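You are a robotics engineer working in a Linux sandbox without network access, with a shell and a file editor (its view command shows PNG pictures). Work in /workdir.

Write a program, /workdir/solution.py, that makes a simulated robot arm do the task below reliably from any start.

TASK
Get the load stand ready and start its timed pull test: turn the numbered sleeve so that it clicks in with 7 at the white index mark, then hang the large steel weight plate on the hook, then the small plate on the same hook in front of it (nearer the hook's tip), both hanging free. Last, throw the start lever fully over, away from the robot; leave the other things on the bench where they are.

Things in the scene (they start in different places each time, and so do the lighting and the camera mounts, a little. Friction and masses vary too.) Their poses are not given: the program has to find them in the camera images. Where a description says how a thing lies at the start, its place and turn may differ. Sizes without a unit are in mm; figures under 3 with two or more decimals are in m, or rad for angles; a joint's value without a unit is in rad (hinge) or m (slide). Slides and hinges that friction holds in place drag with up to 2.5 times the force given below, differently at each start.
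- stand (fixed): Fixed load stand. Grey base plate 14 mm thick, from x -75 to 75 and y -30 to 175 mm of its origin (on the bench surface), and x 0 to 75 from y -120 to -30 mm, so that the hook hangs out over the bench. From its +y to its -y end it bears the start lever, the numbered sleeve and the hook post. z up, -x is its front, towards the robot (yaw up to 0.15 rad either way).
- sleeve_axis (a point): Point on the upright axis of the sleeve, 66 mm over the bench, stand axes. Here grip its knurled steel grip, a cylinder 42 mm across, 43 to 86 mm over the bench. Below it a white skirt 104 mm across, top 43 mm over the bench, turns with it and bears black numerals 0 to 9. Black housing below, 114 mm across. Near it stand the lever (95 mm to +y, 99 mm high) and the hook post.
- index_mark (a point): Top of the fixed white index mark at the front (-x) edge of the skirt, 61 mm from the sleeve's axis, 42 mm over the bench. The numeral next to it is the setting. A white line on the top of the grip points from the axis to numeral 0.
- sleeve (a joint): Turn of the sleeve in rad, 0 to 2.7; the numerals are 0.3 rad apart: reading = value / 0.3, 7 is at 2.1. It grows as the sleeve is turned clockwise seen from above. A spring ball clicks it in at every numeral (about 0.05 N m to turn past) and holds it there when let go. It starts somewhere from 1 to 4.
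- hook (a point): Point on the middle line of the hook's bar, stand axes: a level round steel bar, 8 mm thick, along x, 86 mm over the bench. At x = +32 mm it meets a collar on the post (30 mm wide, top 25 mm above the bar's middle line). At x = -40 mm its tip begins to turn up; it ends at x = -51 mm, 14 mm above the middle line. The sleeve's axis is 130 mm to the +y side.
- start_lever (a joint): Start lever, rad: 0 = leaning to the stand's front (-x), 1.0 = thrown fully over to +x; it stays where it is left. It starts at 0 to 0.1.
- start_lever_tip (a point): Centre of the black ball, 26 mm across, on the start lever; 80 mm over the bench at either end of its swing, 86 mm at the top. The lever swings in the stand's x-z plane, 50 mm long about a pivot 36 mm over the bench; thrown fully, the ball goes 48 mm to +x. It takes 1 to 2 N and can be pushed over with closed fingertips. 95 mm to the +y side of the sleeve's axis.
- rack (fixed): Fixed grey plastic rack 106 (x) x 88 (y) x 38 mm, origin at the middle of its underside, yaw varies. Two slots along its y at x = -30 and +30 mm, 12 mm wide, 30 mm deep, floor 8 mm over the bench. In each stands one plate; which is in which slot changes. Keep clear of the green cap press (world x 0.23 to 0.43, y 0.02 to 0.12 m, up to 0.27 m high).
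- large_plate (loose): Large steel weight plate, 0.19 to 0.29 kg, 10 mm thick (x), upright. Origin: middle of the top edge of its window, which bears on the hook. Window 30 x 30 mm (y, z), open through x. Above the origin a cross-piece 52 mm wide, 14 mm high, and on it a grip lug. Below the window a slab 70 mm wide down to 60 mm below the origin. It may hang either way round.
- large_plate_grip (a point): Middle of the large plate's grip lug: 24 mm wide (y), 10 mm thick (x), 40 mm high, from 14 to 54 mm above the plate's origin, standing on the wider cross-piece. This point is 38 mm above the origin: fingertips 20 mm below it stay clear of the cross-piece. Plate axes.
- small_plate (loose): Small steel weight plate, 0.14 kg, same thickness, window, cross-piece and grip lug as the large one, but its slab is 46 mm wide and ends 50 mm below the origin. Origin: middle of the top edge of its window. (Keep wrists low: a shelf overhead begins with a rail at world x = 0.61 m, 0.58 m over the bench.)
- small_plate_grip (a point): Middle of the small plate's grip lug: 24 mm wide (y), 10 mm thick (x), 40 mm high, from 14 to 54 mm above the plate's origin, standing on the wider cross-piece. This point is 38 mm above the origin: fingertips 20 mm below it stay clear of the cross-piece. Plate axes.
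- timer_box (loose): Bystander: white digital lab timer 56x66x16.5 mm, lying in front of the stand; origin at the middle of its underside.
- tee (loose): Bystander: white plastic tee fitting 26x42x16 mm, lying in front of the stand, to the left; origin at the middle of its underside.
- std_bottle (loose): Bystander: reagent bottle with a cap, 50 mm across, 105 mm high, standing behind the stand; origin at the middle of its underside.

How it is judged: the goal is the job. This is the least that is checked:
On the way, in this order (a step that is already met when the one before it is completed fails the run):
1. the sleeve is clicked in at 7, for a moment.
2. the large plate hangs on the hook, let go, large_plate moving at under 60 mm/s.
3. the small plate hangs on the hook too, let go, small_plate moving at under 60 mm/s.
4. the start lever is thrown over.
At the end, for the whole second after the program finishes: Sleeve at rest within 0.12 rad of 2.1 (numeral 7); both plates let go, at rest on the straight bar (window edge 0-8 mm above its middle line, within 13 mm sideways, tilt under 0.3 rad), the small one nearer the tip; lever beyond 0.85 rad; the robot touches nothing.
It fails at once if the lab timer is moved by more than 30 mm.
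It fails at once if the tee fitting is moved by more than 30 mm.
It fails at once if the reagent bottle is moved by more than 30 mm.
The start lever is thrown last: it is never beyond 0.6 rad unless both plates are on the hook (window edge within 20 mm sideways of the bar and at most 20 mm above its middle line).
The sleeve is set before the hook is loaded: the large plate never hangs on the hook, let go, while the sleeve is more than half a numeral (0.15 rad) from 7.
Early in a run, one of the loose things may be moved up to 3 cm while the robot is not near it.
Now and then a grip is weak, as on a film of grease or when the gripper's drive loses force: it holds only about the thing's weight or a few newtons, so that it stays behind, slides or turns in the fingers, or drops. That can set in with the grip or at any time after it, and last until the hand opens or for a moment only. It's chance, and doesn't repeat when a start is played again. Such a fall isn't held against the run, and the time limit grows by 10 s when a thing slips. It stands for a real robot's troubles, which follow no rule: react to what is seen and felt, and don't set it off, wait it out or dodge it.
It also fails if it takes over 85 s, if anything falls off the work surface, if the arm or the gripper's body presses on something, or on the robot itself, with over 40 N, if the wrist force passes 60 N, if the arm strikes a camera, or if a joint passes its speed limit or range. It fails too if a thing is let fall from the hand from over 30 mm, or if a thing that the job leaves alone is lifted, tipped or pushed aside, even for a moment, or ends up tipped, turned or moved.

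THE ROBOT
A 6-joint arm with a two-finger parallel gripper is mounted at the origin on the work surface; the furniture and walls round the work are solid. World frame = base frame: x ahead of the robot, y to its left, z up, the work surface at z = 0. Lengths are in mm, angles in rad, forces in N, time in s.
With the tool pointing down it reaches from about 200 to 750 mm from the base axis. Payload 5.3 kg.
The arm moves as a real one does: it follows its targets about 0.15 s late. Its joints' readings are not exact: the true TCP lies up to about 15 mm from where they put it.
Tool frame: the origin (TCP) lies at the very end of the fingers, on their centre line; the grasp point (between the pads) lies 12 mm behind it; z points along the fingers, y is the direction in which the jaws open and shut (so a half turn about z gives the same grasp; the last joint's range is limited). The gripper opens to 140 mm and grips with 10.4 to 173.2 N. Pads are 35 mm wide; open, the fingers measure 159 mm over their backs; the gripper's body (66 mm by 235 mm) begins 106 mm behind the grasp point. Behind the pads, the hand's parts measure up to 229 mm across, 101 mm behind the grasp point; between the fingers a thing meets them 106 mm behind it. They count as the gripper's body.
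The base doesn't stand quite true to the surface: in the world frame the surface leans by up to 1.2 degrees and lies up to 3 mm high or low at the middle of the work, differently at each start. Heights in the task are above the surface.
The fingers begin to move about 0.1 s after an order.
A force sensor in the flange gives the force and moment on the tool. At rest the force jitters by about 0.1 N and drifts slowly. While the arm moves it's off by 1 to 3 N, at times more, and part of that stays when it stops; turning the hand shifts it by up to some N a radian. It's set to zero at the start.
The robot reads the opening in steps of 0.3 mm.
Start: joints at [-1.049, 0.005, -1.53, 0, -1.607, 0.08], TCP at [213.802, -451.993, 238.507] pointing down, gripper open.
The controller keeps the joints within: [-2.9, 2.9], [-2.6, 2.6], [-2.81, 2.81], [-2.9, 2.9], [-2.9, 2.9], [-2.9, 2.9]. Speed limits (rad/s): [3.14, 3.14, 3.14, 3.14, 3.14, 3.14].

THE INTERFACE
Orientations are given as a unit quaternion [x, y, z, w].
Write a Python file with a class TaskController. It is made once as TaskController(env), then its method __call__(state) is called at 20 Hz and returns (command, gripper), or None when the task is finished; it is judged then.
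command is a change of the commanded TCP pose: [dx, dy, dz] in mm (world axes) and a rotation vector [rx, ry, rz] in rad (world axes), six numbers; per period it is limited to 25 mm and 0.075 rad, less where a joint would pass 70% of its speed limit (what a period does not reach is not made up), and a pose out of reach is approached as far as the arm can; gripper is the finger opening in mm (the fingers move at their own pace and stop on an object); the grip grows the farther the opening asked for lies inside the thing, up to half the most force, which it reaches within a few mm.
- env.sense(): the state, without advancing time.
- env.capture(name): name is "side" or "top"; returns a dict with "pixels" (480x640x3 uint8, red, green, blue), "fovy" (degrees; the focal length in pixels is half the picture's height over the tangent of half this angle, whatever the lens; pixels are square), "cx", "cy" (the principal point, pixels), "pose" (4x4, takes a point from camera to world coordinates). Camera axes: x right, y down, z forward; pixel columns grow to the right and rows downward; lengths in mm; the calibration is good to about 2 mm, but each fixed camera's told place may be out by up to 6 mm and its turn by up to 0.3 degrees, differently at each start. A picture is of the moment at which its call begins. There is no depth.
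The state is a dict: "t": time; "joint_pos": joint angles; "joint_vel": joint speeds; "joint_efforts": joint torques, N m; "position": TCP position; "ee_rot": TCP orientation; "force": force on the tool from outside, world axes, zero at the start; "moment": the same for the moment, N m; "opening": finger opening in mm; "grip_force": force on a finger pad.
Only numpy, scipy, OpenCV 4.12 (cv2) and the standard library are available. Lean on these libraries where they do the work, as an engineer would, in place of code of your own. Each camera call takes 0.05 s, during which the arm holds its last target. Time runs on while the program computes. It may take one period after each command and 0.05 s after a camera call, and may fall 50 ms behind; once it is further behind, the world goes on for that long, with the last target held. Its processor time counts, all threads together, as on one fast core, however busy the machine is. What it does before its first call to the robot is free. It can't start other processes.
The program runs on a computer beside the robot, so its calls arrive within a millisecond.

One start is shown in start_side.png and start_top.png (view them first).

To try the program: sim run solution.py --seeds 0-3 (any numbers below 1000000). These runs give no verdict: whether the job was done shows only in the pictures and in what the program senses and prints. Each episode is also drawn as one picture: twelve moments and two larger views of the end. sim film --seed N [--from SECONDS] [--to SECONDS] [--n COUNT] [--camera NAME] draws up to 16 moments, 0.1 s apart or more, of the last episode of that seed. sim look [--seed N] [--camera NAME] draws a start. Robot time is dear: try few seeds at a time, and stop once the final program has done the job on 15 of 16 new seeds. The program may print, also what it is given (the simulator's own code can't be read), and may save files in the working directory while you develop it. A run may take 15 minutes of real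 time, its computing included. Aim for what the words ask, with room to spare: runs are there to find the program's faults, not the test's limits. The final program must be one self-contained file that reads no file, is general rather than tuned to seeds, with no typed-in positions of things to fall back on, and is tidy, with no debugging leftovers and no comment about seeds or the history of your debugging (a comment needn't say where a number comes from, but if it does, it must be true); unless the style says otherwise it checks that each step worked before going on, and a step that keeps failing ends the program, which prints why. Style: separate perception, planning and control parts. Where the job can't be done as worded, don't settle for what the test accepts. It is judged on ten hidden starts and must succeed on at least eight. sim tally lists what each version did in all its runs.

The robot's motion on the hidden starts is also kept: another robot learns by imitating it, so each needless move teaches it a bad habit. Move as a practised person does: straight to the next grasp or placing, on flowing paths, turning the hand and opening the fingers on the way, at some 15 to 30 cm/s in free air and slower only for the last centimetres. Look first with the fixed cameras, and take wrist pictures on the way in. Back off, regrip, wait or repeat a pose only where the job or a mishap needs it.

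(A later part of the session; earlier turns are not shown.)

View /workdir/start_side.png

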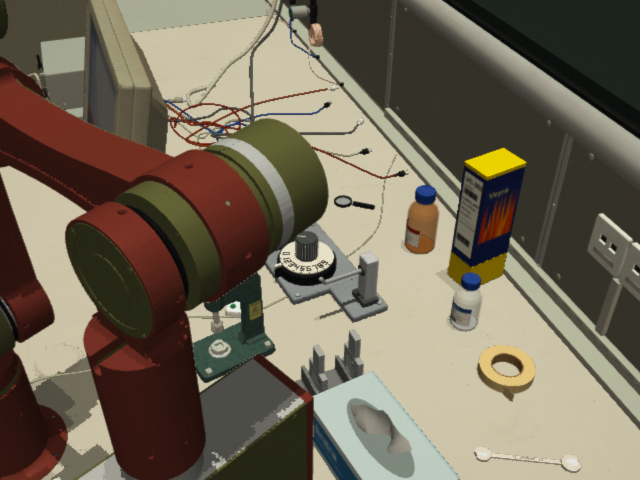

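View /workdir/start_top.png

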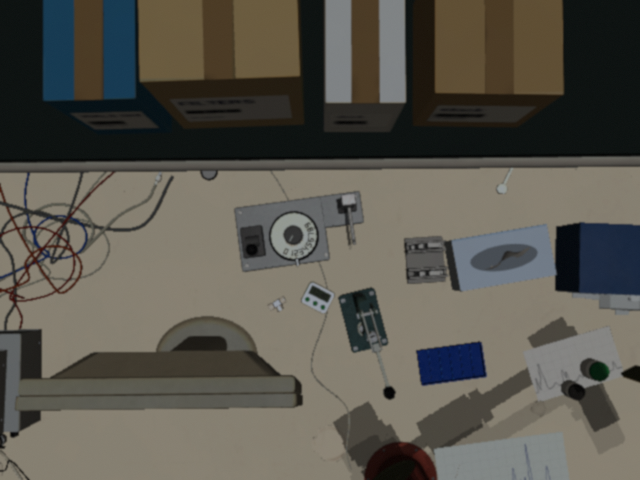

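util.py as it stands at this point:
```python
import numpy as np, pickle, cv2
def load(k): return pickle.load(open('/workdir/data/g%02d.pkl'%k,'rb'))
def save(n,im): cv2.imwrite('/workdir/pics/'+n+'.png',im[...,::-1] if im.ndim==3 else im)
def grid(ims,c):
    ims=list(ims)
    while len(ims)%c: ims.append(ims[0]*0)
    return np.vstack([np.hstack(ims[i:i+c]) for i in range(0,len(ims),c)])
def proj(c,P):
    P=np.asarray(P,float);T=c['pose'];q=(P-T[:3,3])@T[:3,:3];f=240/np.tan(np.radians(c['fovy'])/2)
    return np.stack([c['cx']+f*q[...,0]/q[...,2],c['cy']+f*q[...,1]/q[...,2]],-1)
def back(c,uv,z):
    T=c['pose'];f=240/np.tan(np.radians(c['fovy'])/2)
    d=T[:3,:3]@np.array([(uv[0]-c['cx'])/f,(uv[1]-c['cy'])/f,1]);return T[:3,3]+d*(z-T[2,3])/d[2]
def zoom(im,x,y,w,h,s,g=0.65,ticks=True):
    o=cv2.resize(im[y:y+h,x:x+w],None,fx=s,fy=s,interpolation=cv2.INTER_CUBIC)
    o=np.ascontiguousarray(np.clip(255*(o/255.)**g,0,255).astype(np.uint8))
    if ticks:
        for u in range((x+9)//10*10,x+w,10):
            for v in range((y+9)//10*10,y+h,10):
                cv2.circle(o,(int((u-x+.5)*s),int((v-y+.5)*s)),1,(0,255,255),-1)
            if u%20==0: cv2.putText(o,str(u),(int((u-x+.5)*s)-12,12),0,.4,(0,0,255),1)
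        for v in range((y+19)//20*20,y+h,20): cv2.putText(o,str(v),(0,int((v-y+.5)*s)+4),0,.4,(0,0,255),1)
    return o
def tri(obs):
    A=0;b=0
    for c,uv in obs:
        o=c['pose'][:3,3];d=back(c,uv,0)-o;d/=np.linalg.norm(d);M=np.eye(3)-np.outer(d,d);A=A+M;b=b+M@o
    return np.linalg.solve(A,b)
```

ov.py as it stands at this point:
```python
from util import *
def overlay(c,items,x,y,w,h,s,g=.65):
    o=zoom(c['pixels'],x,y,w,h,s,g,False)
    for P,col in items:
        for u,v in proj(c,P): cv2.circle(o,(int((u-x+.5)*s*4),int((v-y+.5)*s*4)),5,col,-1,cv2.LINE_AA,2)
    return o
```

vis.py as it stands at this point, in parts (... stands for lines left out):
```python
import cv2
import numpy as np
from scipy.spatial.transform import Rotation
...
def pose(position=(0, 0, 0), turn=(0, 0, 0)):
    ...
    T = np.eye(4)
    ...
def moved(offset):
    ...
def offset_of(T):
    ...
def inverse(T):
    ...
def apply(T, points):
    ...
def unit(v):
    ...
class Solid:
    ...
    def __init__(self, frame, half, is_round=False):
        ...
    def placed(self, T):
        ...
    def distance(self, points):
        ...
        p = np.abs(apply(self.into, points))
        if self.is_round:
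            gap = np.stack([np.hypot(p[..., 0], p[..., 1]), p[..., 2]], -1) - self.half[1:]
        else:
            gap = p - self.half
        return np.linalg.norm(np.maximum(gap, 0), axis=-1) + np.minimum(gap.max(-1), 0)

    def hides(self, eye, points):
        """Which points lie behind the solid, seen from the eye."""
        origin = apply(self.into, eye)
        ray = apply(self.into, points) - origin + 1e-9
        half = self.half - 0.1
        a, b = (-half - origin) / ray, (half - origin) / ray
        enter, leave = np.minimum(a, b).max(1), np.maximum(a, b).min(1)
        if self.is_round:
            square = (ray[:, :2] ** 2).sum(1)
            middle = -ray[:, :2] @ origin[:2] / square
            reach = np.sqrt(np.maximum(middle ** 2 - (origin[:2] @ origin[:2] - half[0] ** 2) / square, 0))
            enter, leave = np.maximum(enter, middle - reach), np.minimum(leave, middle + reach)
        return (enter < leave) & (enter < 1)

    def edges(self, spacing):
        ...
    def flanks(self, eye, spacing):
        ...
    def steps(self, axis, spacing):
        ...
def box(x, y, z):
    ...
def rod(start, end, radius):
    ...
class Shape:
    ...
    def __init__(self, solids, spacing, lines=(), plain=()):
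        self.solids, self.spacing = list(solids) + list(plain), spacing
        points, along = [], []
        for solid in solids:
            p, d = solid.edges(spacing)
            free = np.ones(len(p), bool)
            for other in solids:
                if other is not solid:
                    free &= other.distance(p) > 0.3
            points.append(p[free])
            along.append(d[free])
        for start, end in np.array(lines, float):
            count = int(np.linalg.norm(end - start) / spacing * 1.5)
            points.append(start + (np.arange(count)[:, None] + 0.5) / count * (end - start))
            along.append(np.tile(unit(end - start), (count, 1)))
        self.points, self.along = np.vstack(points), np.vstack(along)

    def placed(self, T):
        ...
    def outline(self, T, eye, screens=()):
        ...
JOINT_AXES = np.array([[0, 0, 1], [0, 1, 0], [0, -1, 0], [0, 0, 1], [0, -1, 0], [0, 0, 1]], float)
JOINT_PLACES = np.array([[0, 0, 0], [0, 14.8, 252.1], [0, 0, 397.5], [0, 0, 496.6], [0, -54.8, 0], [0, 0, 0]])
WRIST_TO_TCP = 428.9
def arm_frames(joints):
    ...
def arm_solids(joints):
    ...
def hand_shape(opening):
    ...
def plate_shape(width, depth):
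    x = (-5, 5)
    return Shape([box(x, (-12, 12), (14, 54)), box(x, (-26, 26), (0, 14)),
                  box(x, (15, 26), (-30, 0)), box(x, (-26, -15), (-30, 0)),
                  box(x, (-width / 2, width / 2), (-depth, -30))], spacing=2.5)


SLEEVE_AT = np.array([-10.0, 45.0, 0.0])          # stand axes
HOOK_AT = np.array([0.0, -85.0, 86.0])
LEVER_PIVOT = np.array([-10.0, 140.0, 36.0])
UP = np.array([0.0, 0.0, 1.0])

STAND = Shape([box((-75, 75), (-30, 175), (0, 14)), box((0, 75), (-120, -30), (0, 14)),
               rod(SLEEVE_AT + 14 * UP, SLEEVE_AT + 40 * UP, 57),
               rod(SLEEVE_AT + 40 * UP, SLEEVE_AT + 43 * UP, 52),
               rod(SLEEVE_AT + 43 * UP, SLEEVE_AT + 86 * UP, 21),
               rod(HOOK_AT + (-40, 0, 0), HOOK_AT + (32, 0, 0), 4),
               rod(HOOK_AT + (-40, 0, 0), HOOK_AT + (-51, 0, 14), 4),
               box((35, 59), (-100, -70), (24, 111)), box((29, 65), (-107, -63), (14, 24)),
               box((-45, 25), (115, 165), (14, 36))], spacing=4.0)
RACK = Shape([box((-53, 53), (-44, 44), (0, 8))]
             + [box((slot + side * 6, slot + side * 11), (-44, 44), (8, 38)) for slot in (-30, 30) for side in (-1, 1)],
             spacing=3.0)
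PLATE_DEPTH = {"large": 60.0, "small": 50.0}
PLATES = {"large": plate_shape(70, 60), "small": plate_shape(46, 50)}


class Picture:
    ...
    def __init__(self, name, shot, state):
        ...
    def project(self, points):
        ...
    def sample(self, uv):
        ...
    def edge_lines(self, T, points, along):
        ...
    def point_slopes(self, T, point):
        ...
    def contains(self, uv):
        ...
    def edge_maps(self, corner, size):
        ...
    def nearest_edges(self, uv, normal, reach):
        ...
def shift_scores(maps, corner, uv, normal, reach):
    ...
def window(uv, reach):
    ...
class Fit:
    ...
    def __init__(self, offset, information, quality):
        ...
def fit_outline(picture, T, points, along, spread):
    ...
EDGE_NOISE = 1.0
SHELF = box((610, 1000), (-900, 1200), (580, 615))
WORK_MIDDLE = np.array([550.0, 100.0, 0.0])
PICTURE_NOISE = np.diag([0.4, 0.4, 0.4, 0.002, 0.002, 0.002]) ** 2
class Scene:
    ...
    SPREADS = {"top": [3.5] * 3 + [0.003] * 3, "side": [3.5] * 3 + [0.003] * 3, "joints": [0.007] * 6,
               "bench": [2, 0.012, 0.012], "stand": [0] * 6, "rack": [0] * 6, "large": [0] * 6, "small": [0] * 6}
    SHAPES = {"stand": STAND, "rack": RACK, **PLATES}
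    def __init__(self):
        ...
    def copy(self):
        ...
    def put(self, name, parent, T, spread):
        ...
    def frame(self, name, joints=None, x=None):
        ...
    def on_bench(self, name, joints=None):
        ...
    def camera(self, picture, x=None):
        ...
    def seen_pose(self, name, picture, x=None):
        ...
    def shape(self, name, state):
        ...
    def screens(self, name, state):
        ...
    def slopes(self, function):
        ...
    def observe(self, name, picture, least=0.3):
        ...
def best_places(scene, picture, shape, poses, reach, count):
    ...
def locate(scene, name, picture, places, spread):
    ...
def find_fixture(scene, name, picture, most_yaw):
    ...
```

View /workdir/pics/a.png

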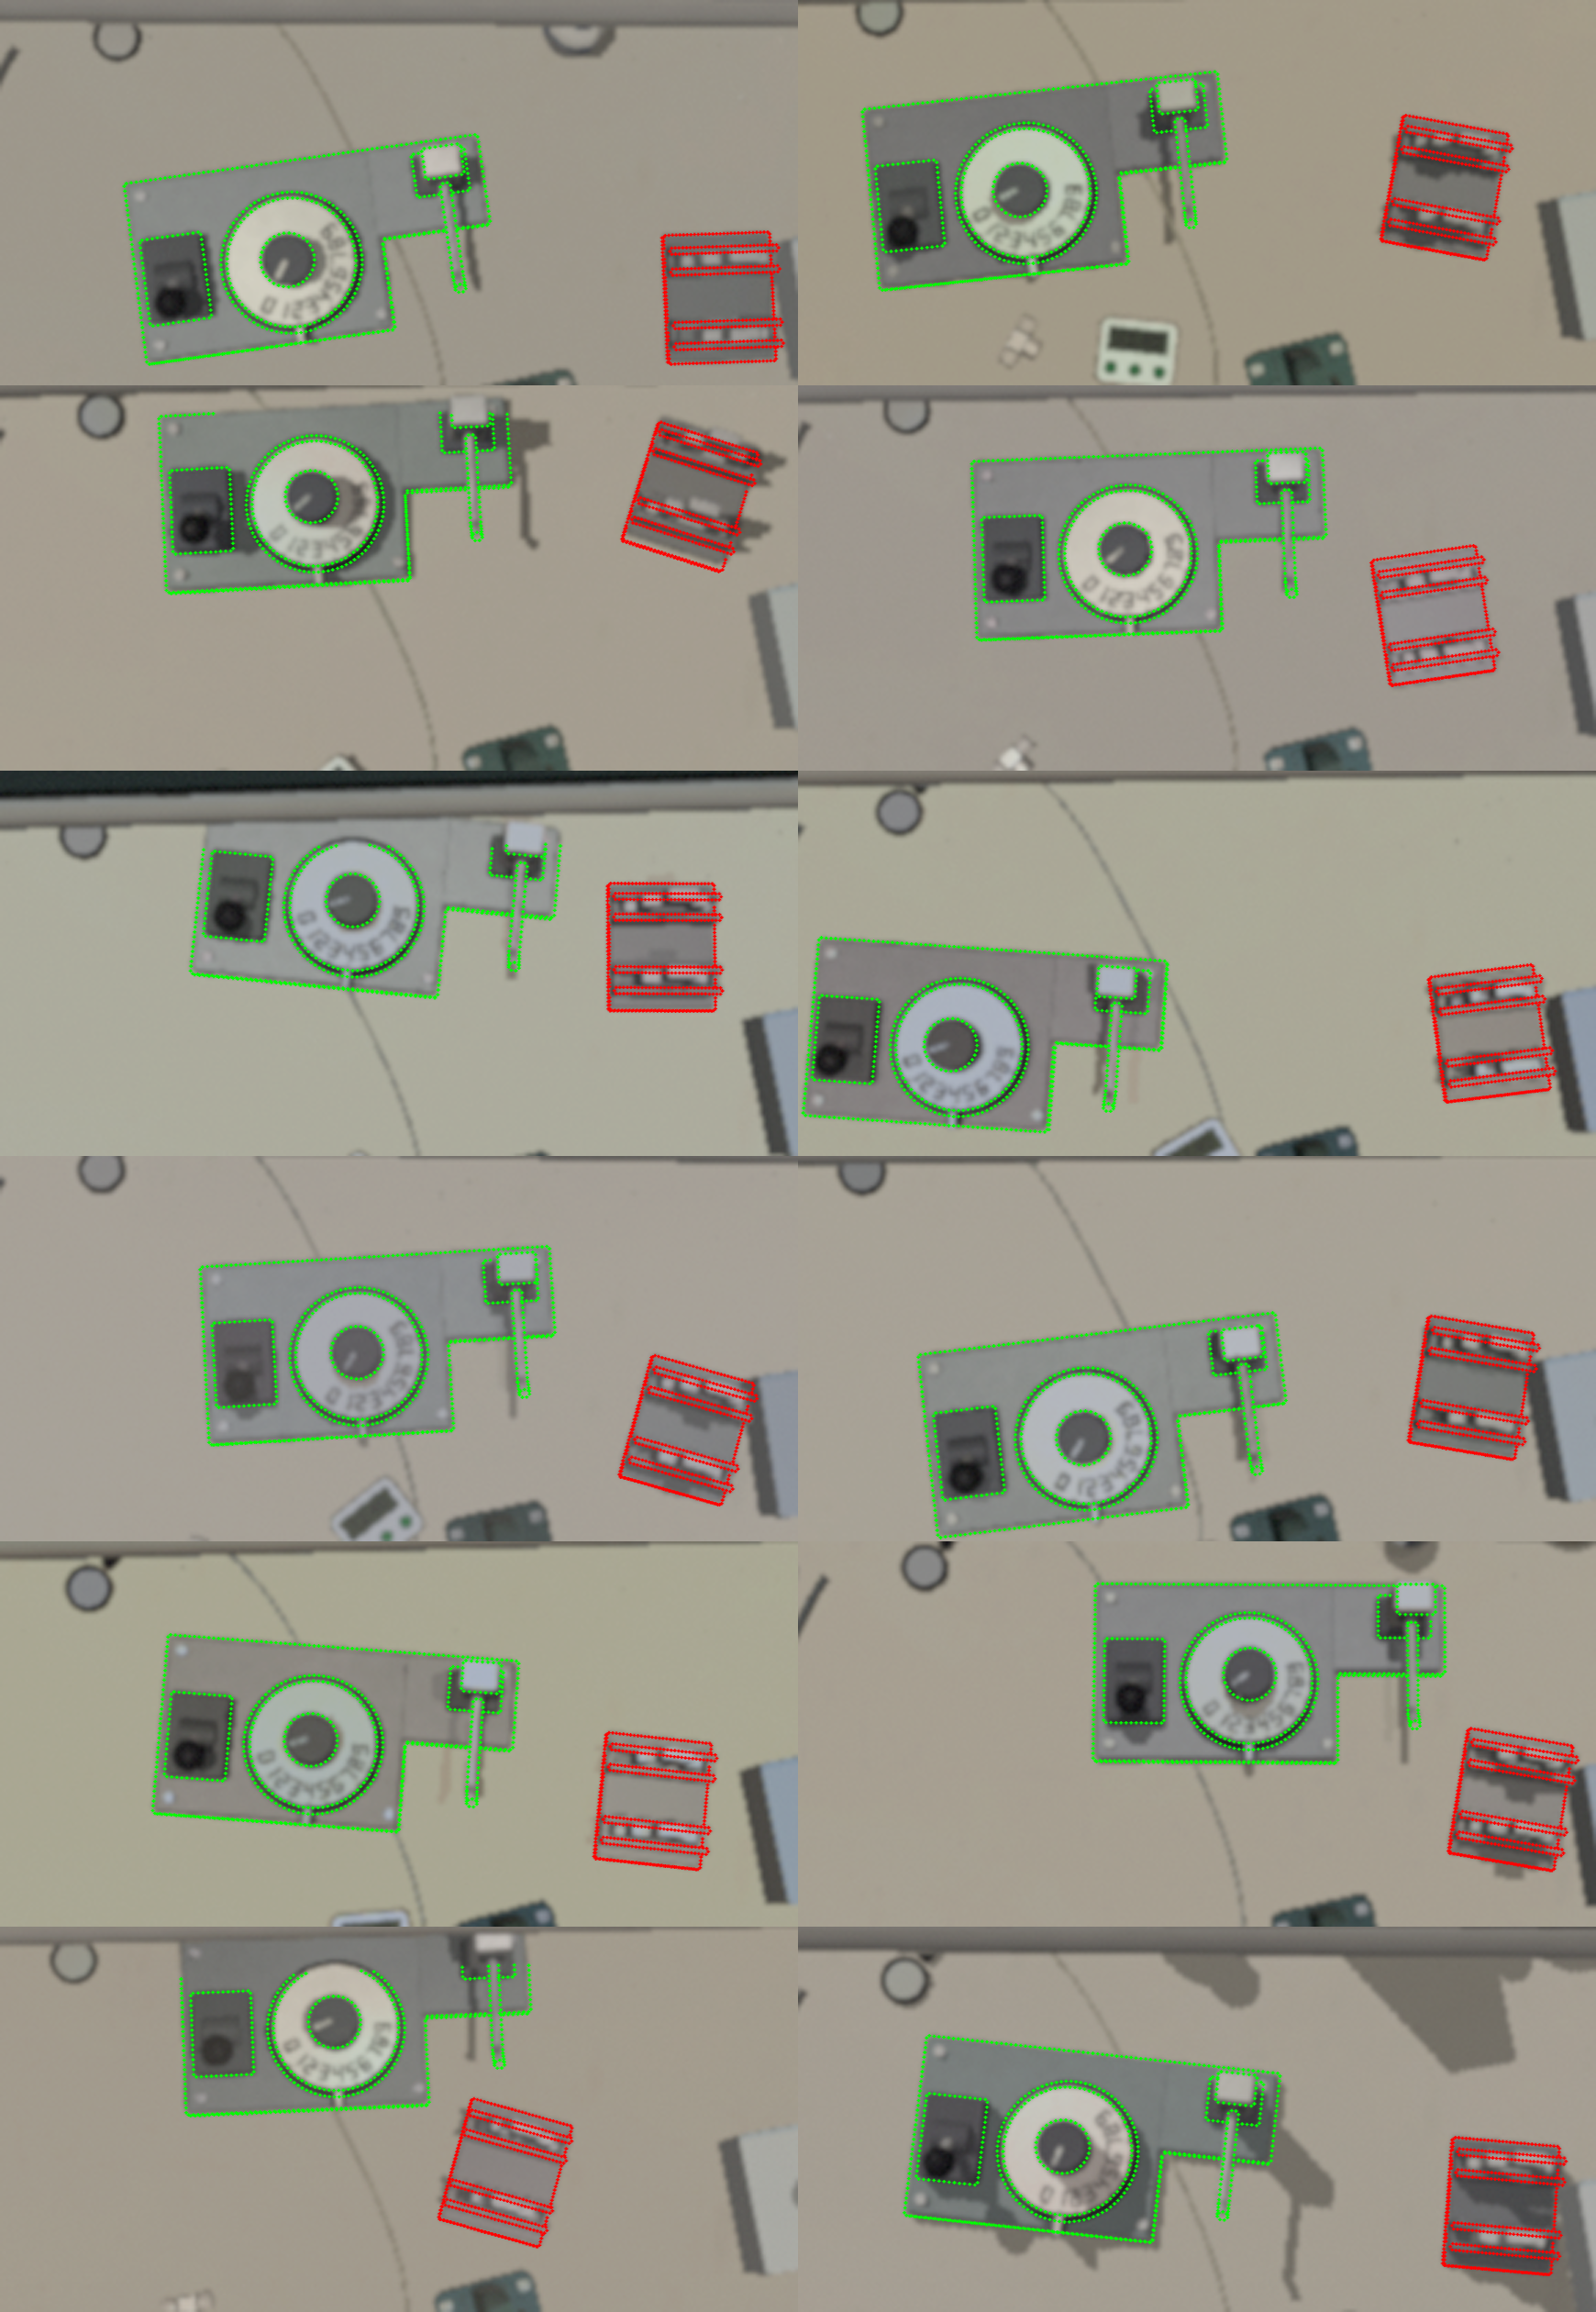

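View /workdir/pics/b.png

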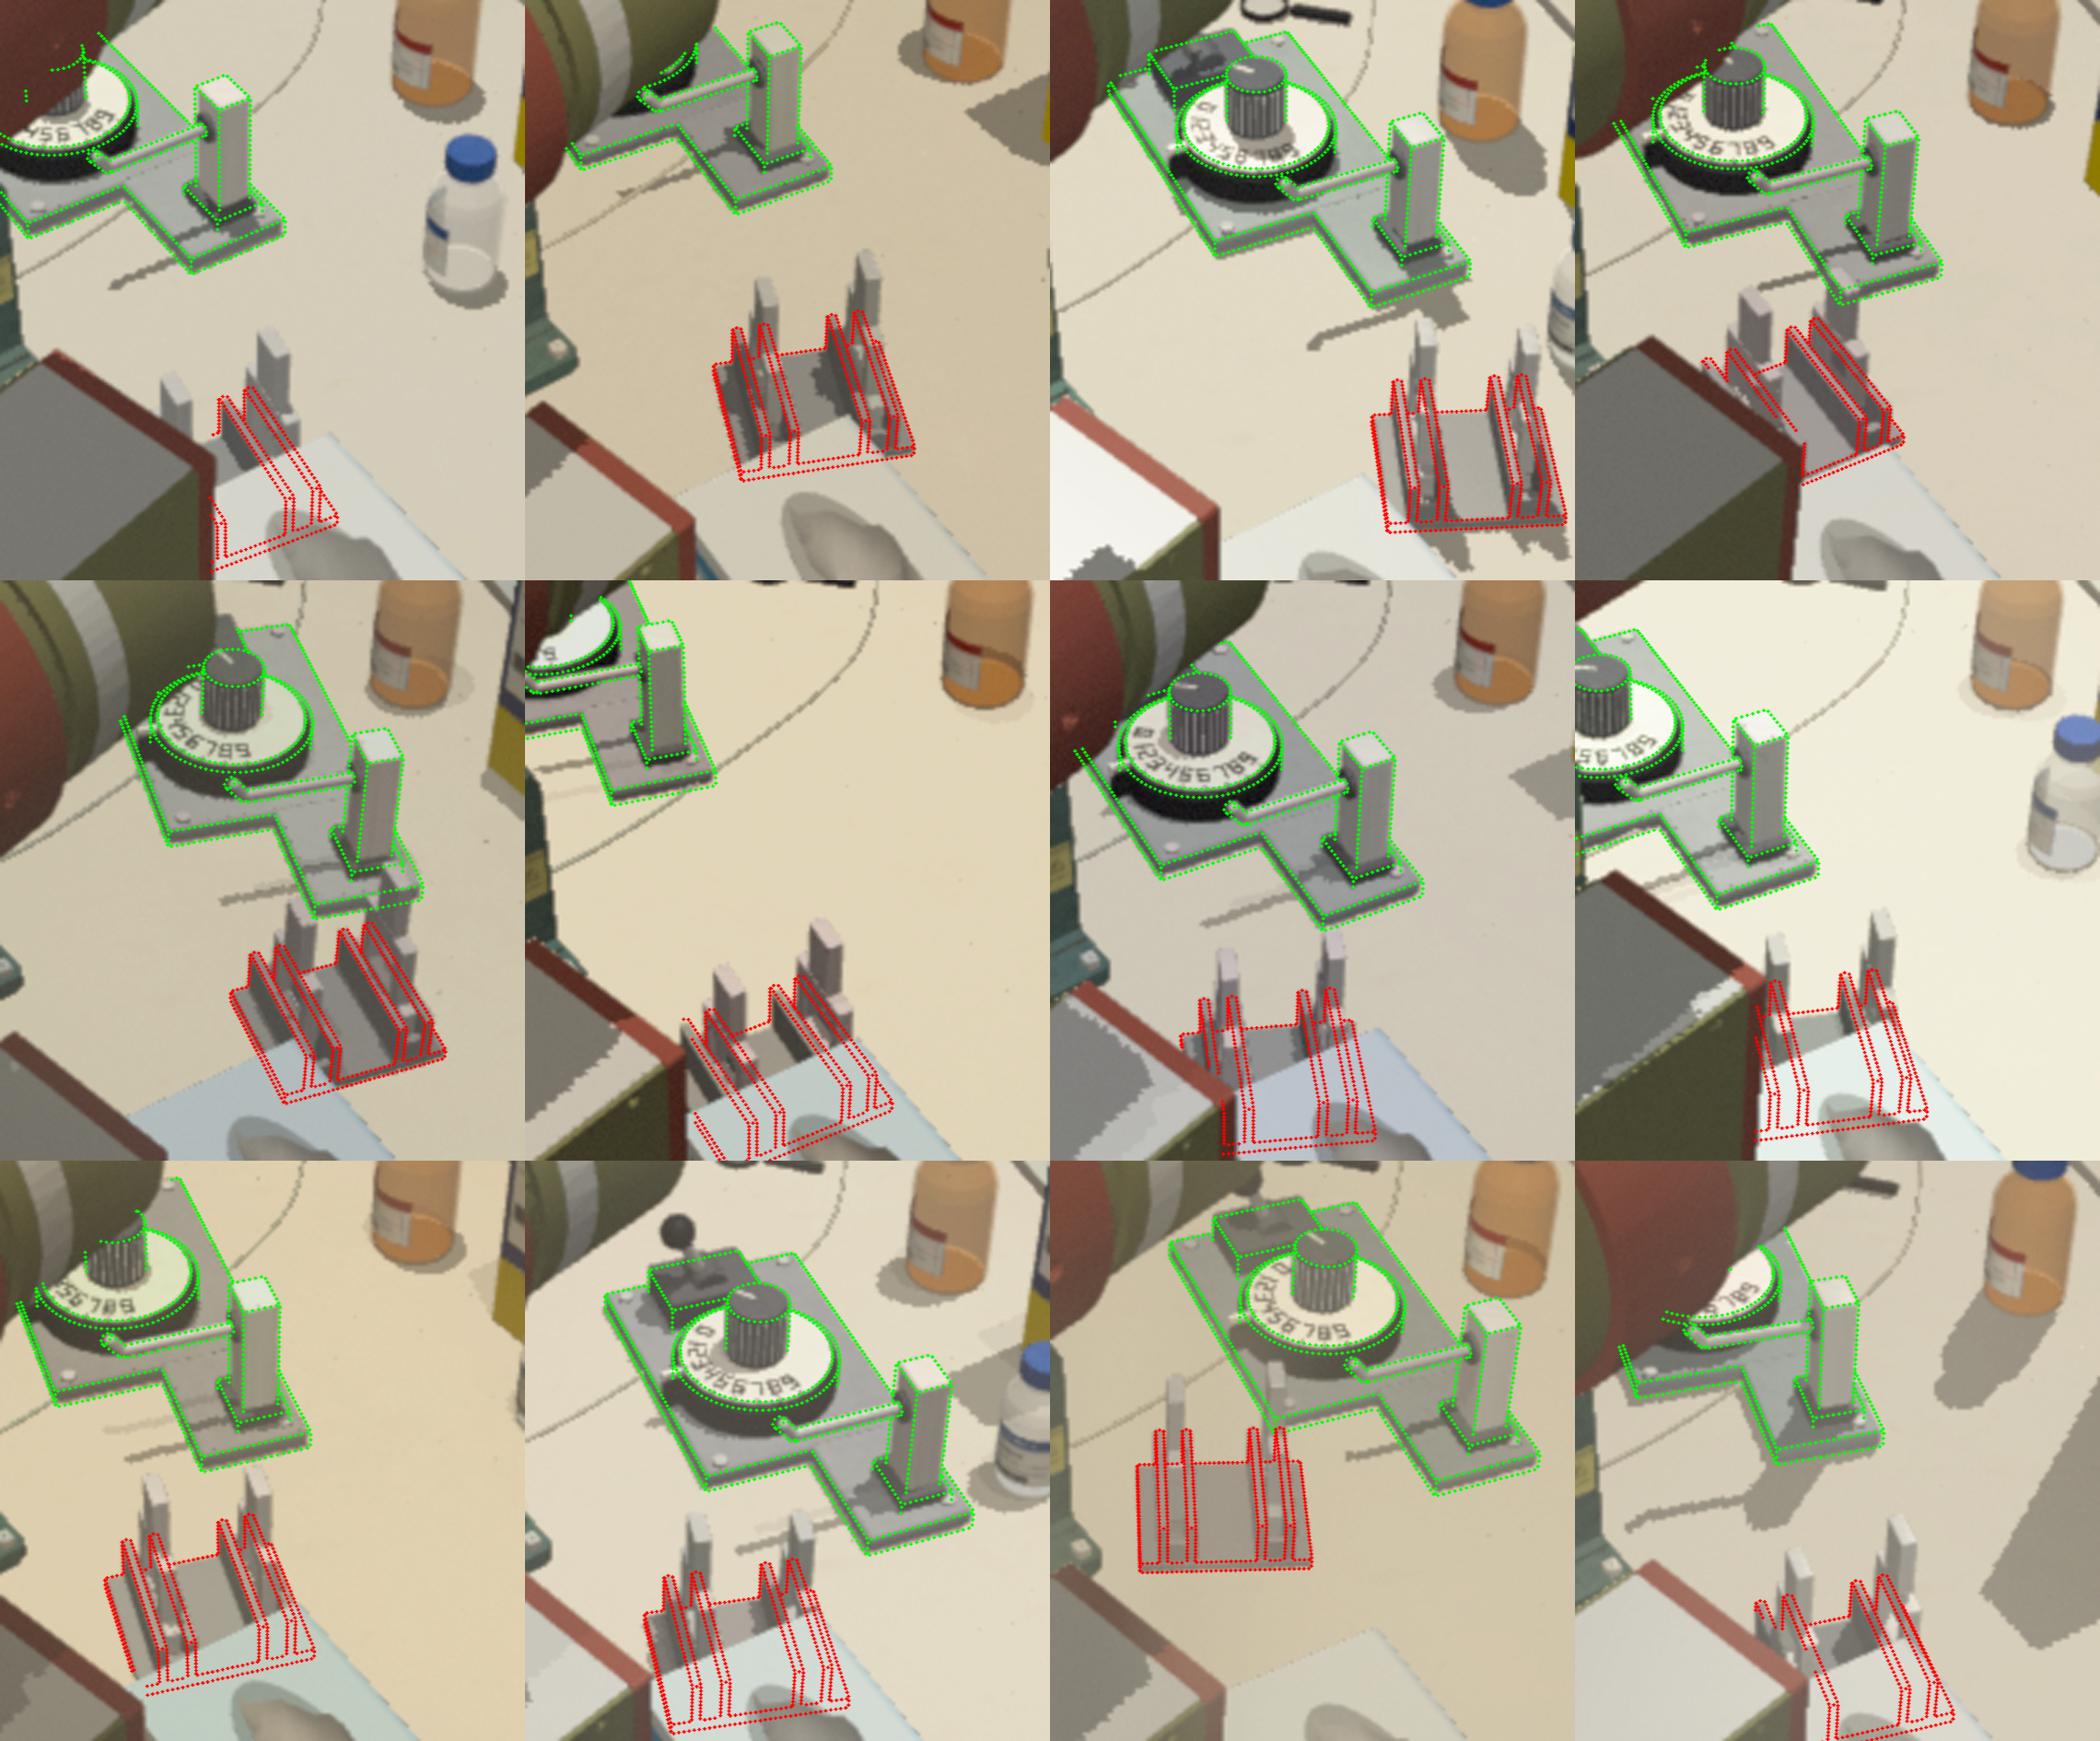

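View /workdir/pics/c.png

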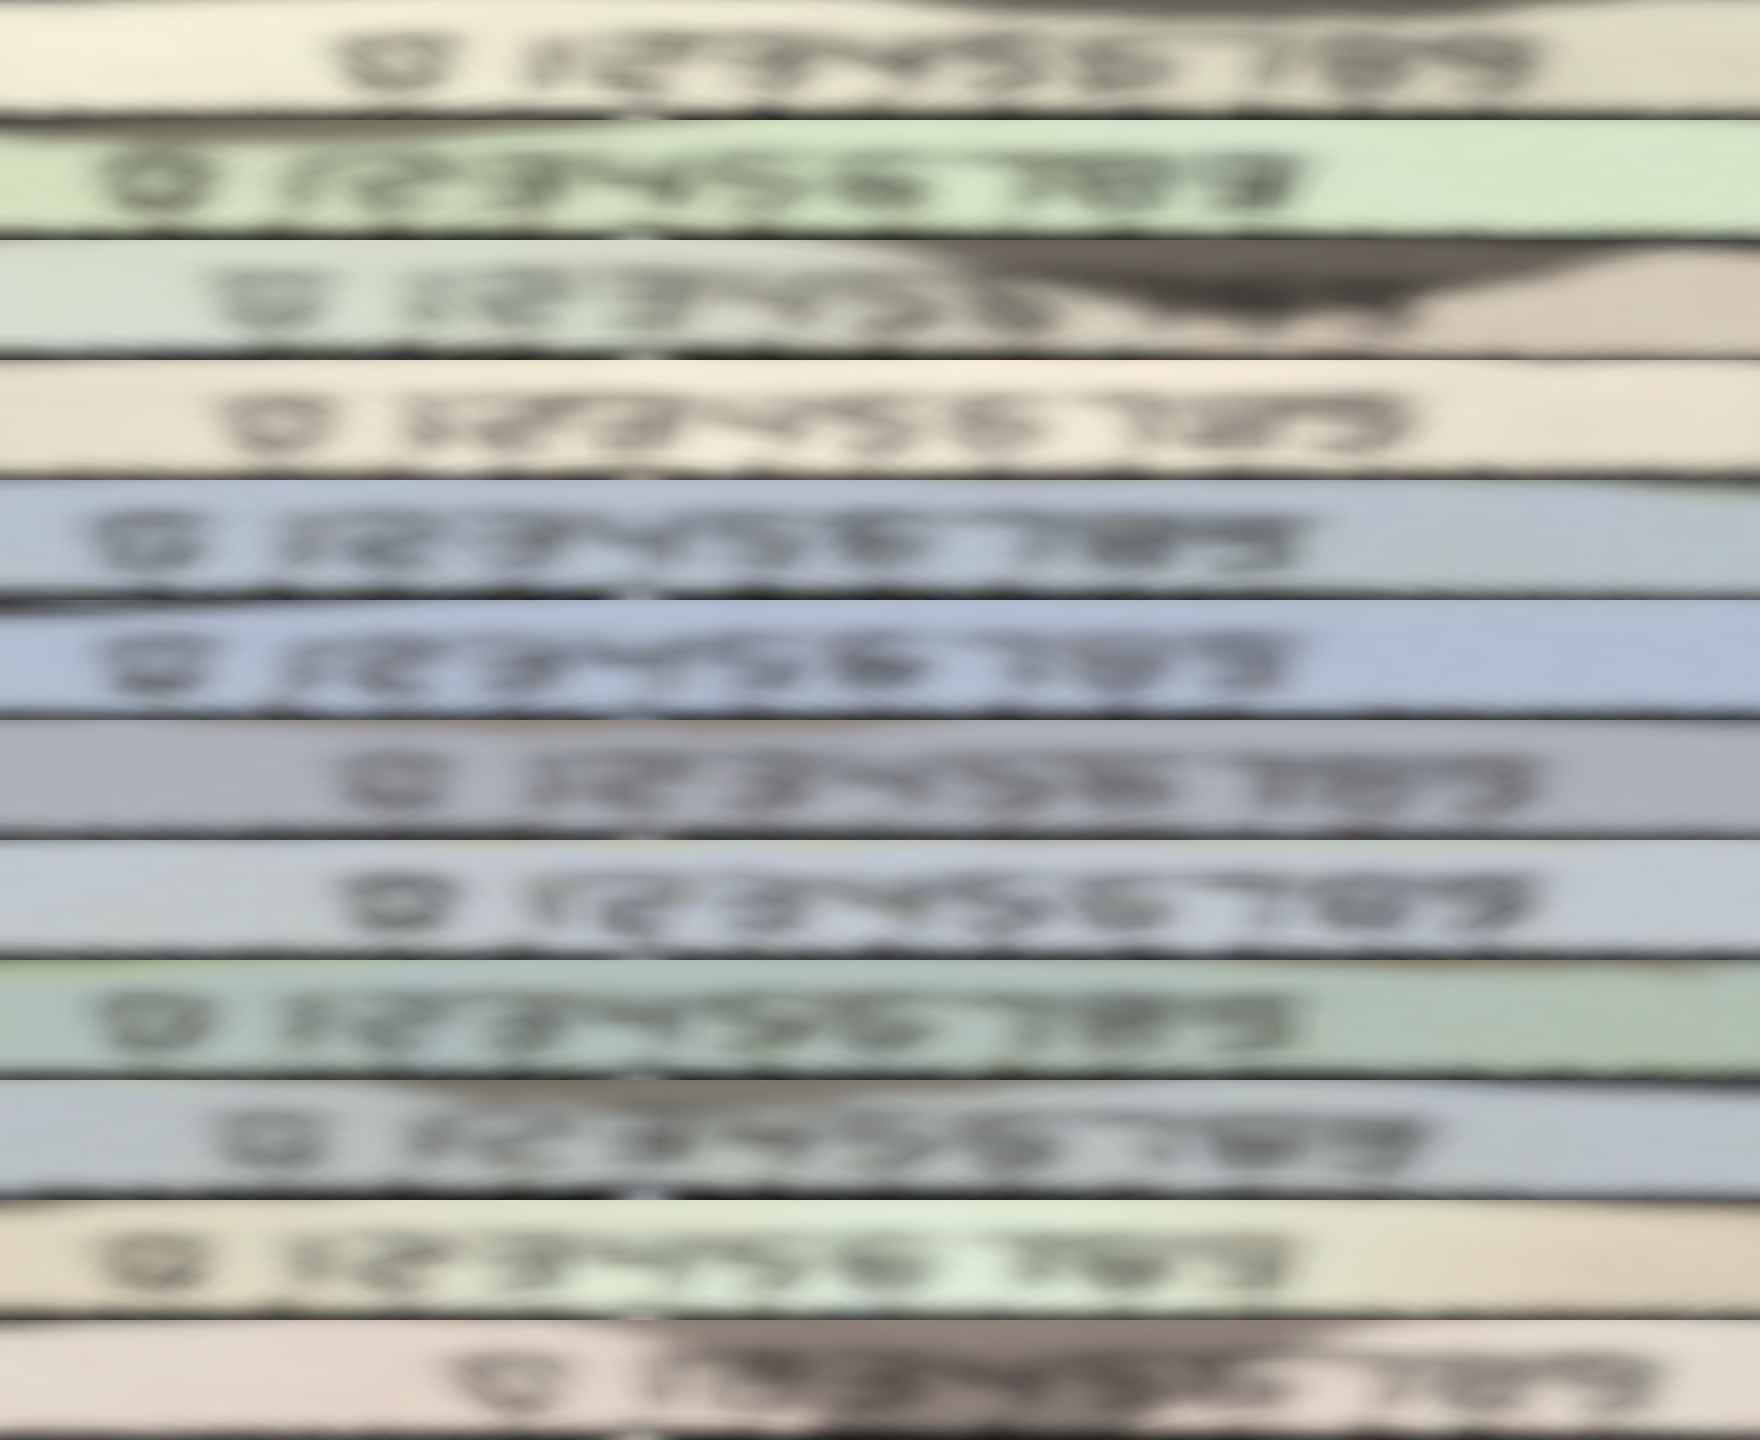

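```bash
cd /workdir; python3 -c "
from util import *
log,ims=pickle.load(open('data/ex1.pkl','rb'))
save('a',np.hstack([zoom(load(0)['top']['pixels'],0,150,320,320,3),zoom(ims[1][3]['pixels'],0,0,260,320,3)]))
"
```

View /workdir/pics/a.png

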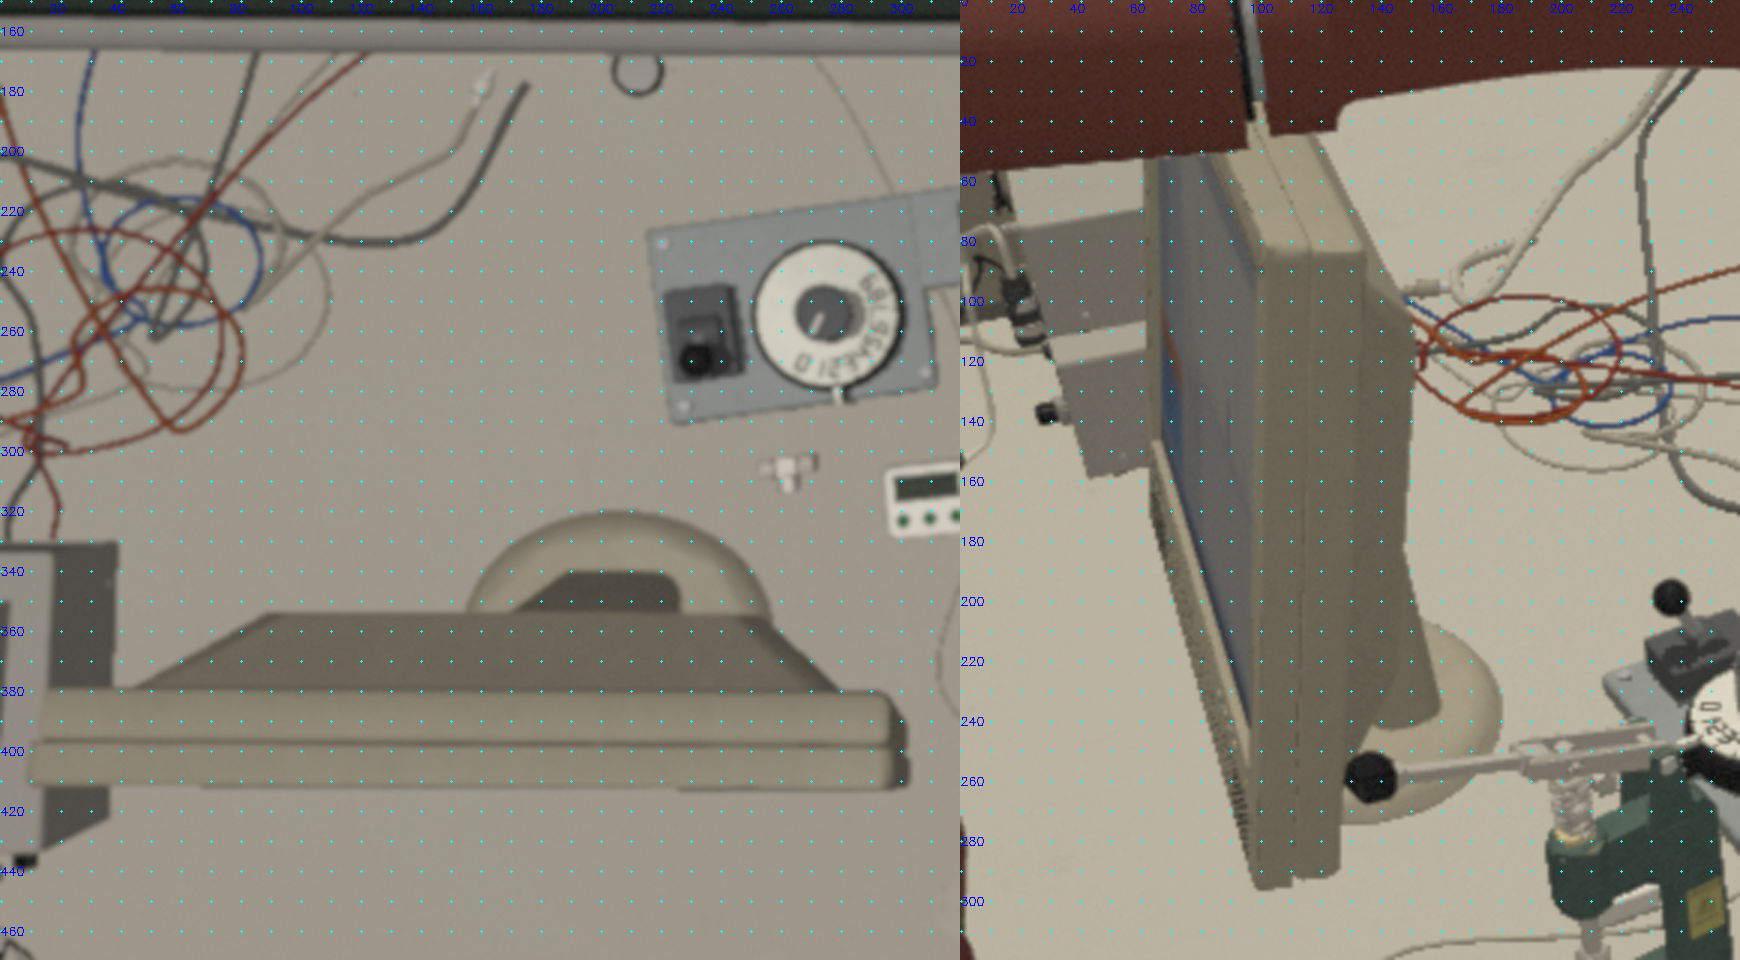

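```bash
cd /workdir; python3 -c "
from util import *
np.set_printoptions(precision=0,suppress=True)
log,ims=pickle.load(open('data/ex1.pkl','rb'))
T=load(0)['top'];S=ims[1][3]
for n,a,b in [('top back',(294,380),(134,83)),('top front',(296,411),(101,83)),('hump',(250,355),(151,108)),('bottom',(302,412),(98,295))]:
    p=tri([(T,a),(S,b)]);print(n,p,proj(T,p)-a,proj(S,p)-b)
print(back(T,(200,320),5))
"
```

```text
top back [312. 223. 436.] [-0.  2.] [2. 0.]
top front [266. 219. 447.] [-0.  3.] [3. 0.]
hump [340. 302. 352.] [-0.  1.] [1. 0.]
bottom [182. 223.  66.] [-0.  1.] [2. 0.]
[377. 459.   5.]
```

```bash
cd /workdir; python3 - <<'E'
s=open('vis.py').read()
# concave junctions are kept, flush ones dropped
s=s.replace('''            p, d = solid.edges(spacing)
            free = np.ones(len(p), bool)
            for other in solids:
                if other is not solid:
                    free &= other.distance(p) > 0.3
''','''            p, d = solid.edges(spacing)
            free = np.ones(len(p), bool)
            beside = solid.swollen(p, 0.6)
            for other in solids:
                if other is not solid:
                    free &= (other.distance(p) > 0.3) | (other.distance(beside) < -0.3)
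''')
s=s.replace('''    def hides(self''','''    def swollen(self, points, by):
        """Where points of the solid go when it grows on all sides."""
        return apply(self.frame, apply(self.into, points) * (1 + by / self.half))

    def hides(self''')
a=s.index('STAND = Shape');b=s.index('RACK = Shape')
s=s[:a]+'''STAND = Shape([box((-75, 75), (-30, 175), (0, 14)), box((0, 75), (-120, -30), (0, 14)),
               rod(SLEEVE_AT + 14 * UP, SLEEVE_AT + 14.3 * UP, 57),
               rod(SLEEVE_AT + 42.7 * UP, SLEEVE_AT + 43 * UP, 52),
               rod(SLEEVE_AT + 43 * UP, SLEEVE_AT + 86 * UP, 21),
               rod(HOOK_AT + (-40, 0, 0), HOOK_AT + (32, 0, 0), 4),
               rod(HOOK_AT + (-40, 0, 0), HOOK_AT + (-51, 0, 14), 4),
               box((35, 59), (-100, -70), (24, 111)), box((29, 65), (-107, -63), (14, 24)),
               box((-45, 25), (115, 165), (14, 36))],
              spacing=4.0, plain=[rod(SLEEVE_AT + 14 * UP, SLEEVE_AT + 39 * UP, 57)])
'''+s[b:]
s+='''

SEGMENTS = {"a": (-1, 0, 1, 0), "b": (1, 0, 1, 1), "c": (1, 1, 1, 2), "d": (-1, 2, 1, 2),
            "e": (-1, 1, -1, 2), "f": (-1, 0, -1, 1), "g": (-1, 1, 1, 1)}
NUMERALS = ["abcdef", "bc", "abged", "abgcd", "fgbc", "afgcd", "afgedc", "abc", "abcdefg", "abcdfg"]
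NUMERAL_STEP = 0.3
DIAL_RADII = np.arange(29.0, 48.1, 1.0)
DIAL_ANGLES = np.arange(360) * 2 * np.pi / 360


def dial_pattern():
    """Ink of the seven-segment numerals over radius and angle (anticlockwise from numeral 0)."""
    radius, angle = np.meshgrid(DIAL_RADII, DIAL_ANGLES, indexing="ij")
    ink = np.zeros(radius.shape)
    for value, numeral in enumerate(NUMERALS):
        across, out = radius * np.sin(angle - value * NUMERAL_STEP), radius * np.cos(angle - value * NUMERAL_STEP)
        for segment in numeral:
            x0, y0, x1, y1 = np.array(SEGMENTS[segment]) * [3.3, 6, 3.3, 6] + [0, 32.5, 0, 32.5]
            gap = np.hypot(across - np.clip(across, *sorted((x0, x1))), out - np.clip(out, y0, y1))
            ink = np.maximum(ink, np.exp(-0.5 * (gap / 1.7) ** 2))
    return ink

DIAL = dial_pattern()


def read_sleeve(scene, picture):
    """Turn of the sleeve (rad) from its numerals, and by how much that match beats other numerals."""
    radius, angle = np.meshgrid(DIAL_RADII, DIAL_ANGLES, indexing="ij")
    points = (SLEEVE_AT + np.stack([-radius * np.cos(angle), -radius * np.sin(angle), np.full_like(radius, 43.2)], -1))
    grey = picture.sample(picture.project(apply(scene.seen_pose("stand", picture), points))).mean(2)
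    world, eye = apply(scene.frame("stand"), points.reshape(-1, 3)), scene.camera(picture)[:3, 3]
    seen = np.ones(len(world), bool)
    for solid in scene.screens(None, picture.state):
        seen &= ~solid.hides(eye, world)
    seen = cv2.erode(seen.reshape(grey.shape).astype(np.uint8), np.ones((3, 7))) > 0
    paper = cv2.morphologyEx(grey, cv2.MORPH_CLOSE, np.ones((17, 1)))
    ink = np.minimum(1 - grey / (paper + 1), 0.35)
    if seen.mean()<0.15: return 0.0,0.0
    ink = np.where(seen, ink - ink[seen].mean(), 0)
    turns = np.arange(-9, 165)
    match = np.zeros(len(turns))
    for i, turn in enumerate(turns):
        pattern = np.roll(DIAL, -turn, axis=1)[seen]
        match[i] = pattern @ ink[seen] / (pattern.std() * ink[seen].std() * len(pattern) + 1e-6)
    best = match.argmax()
    rival = match[np.abs(turns - turns[best]) > 10].max()
    return turns[best] * DIAL_ANGLES[1], match[best] - rival, match[best]
'''
open('vis.py','w').write(s)
E
cat > t4.py <<'E'
from ov import *
from vis import *
import time
np.set_printoptions(precision=3,suppress=True,linewidth=170)
for k in range(12):
    d=load(k)
    top=Picture('top',d['top'],d['st']);side=Picture('side',d['side'],d['st'])
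    sc=Scene();q,sc=find_fixture(sc,'stand',top,.2);r0=read_sleeve(sc,top);q3=sc.observe('stand',side);t0=time.time()
    r=read_sleeve(sc,side);t=time.time()-t0
    px=d['side']['pixels'].astype(int);m=((px[...,2]>px[...,0]*1.8)&(px[...,2]>px[...,1]*1.3)&(px[...,2]>50)).astype(np.uint8)
    n,l,stt,c=cv2.connectedComponentsWithStats(m)
    print(k,np.array(r0),np.array(r),round(t,3),round(q3,2),[back(d['side'],c[i],100).round() for i in range(1,n) if 150<stt[i,4]<500 and c[i][1]>230])
E
python3 t4.py | grep -v ^stand
```

```text
0 [0.593 0.242 0.738] [0.611 0.205 0.716] 0.029 0.49 [array([713.,  49., 100.])]
1 [1.204 0.199 0.687] [0. 0.] 0.018 0.49 [array([784.,  -7., 100.]), array([ 437., -293.,  100.])]
2 [0.89  0.082 0.511] [0.873 0.22  0.567] 0.027 0.53 [array([753.,   2., 100.]), array([ 429., -254.,  100.])]
3 [0.908 0.255 0.793] [0.908 0.136 0.567] 0.027 0.49 [array([807.,  -0., 100.]), array([ 427., -286.,  100.])]
4 [1.204 0.253 0.782] [1.222 0.21  0.687] 0.028 0.54 [array([792., -12., 100.])]
5 [1.204 0.269 0.741] [1.222 0.208 0.649] 0.026 0.46 [array([778.,  22., 100.])]
6 [0.593 0.27  0.784] [0.611 0.367 0.823] 0.028 0.54 [array([809.,  34., 100.])]
7 [0.593 0.292 0.786] [0.611 0.123 0.438] 0.029 0.44 []
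8 [1.204 0.246 0.788] [1.222 0.229 0.798] 0.028 0.56 []
9 [0.89  0.207 0.612] [0.908 0.318 0.719] 0.029 0.49 [array([749.,  25., 100.])]
10 [1.204 0.261 0.718] [1.204 0.242 0.738] 0.028 0.45 [array([801.,  23., 100.])]
11 [0.297 0.191 0.727] [0.314 0.256 0.579] 0.026 0.46 [array([803.,  -6., 100.])]
```

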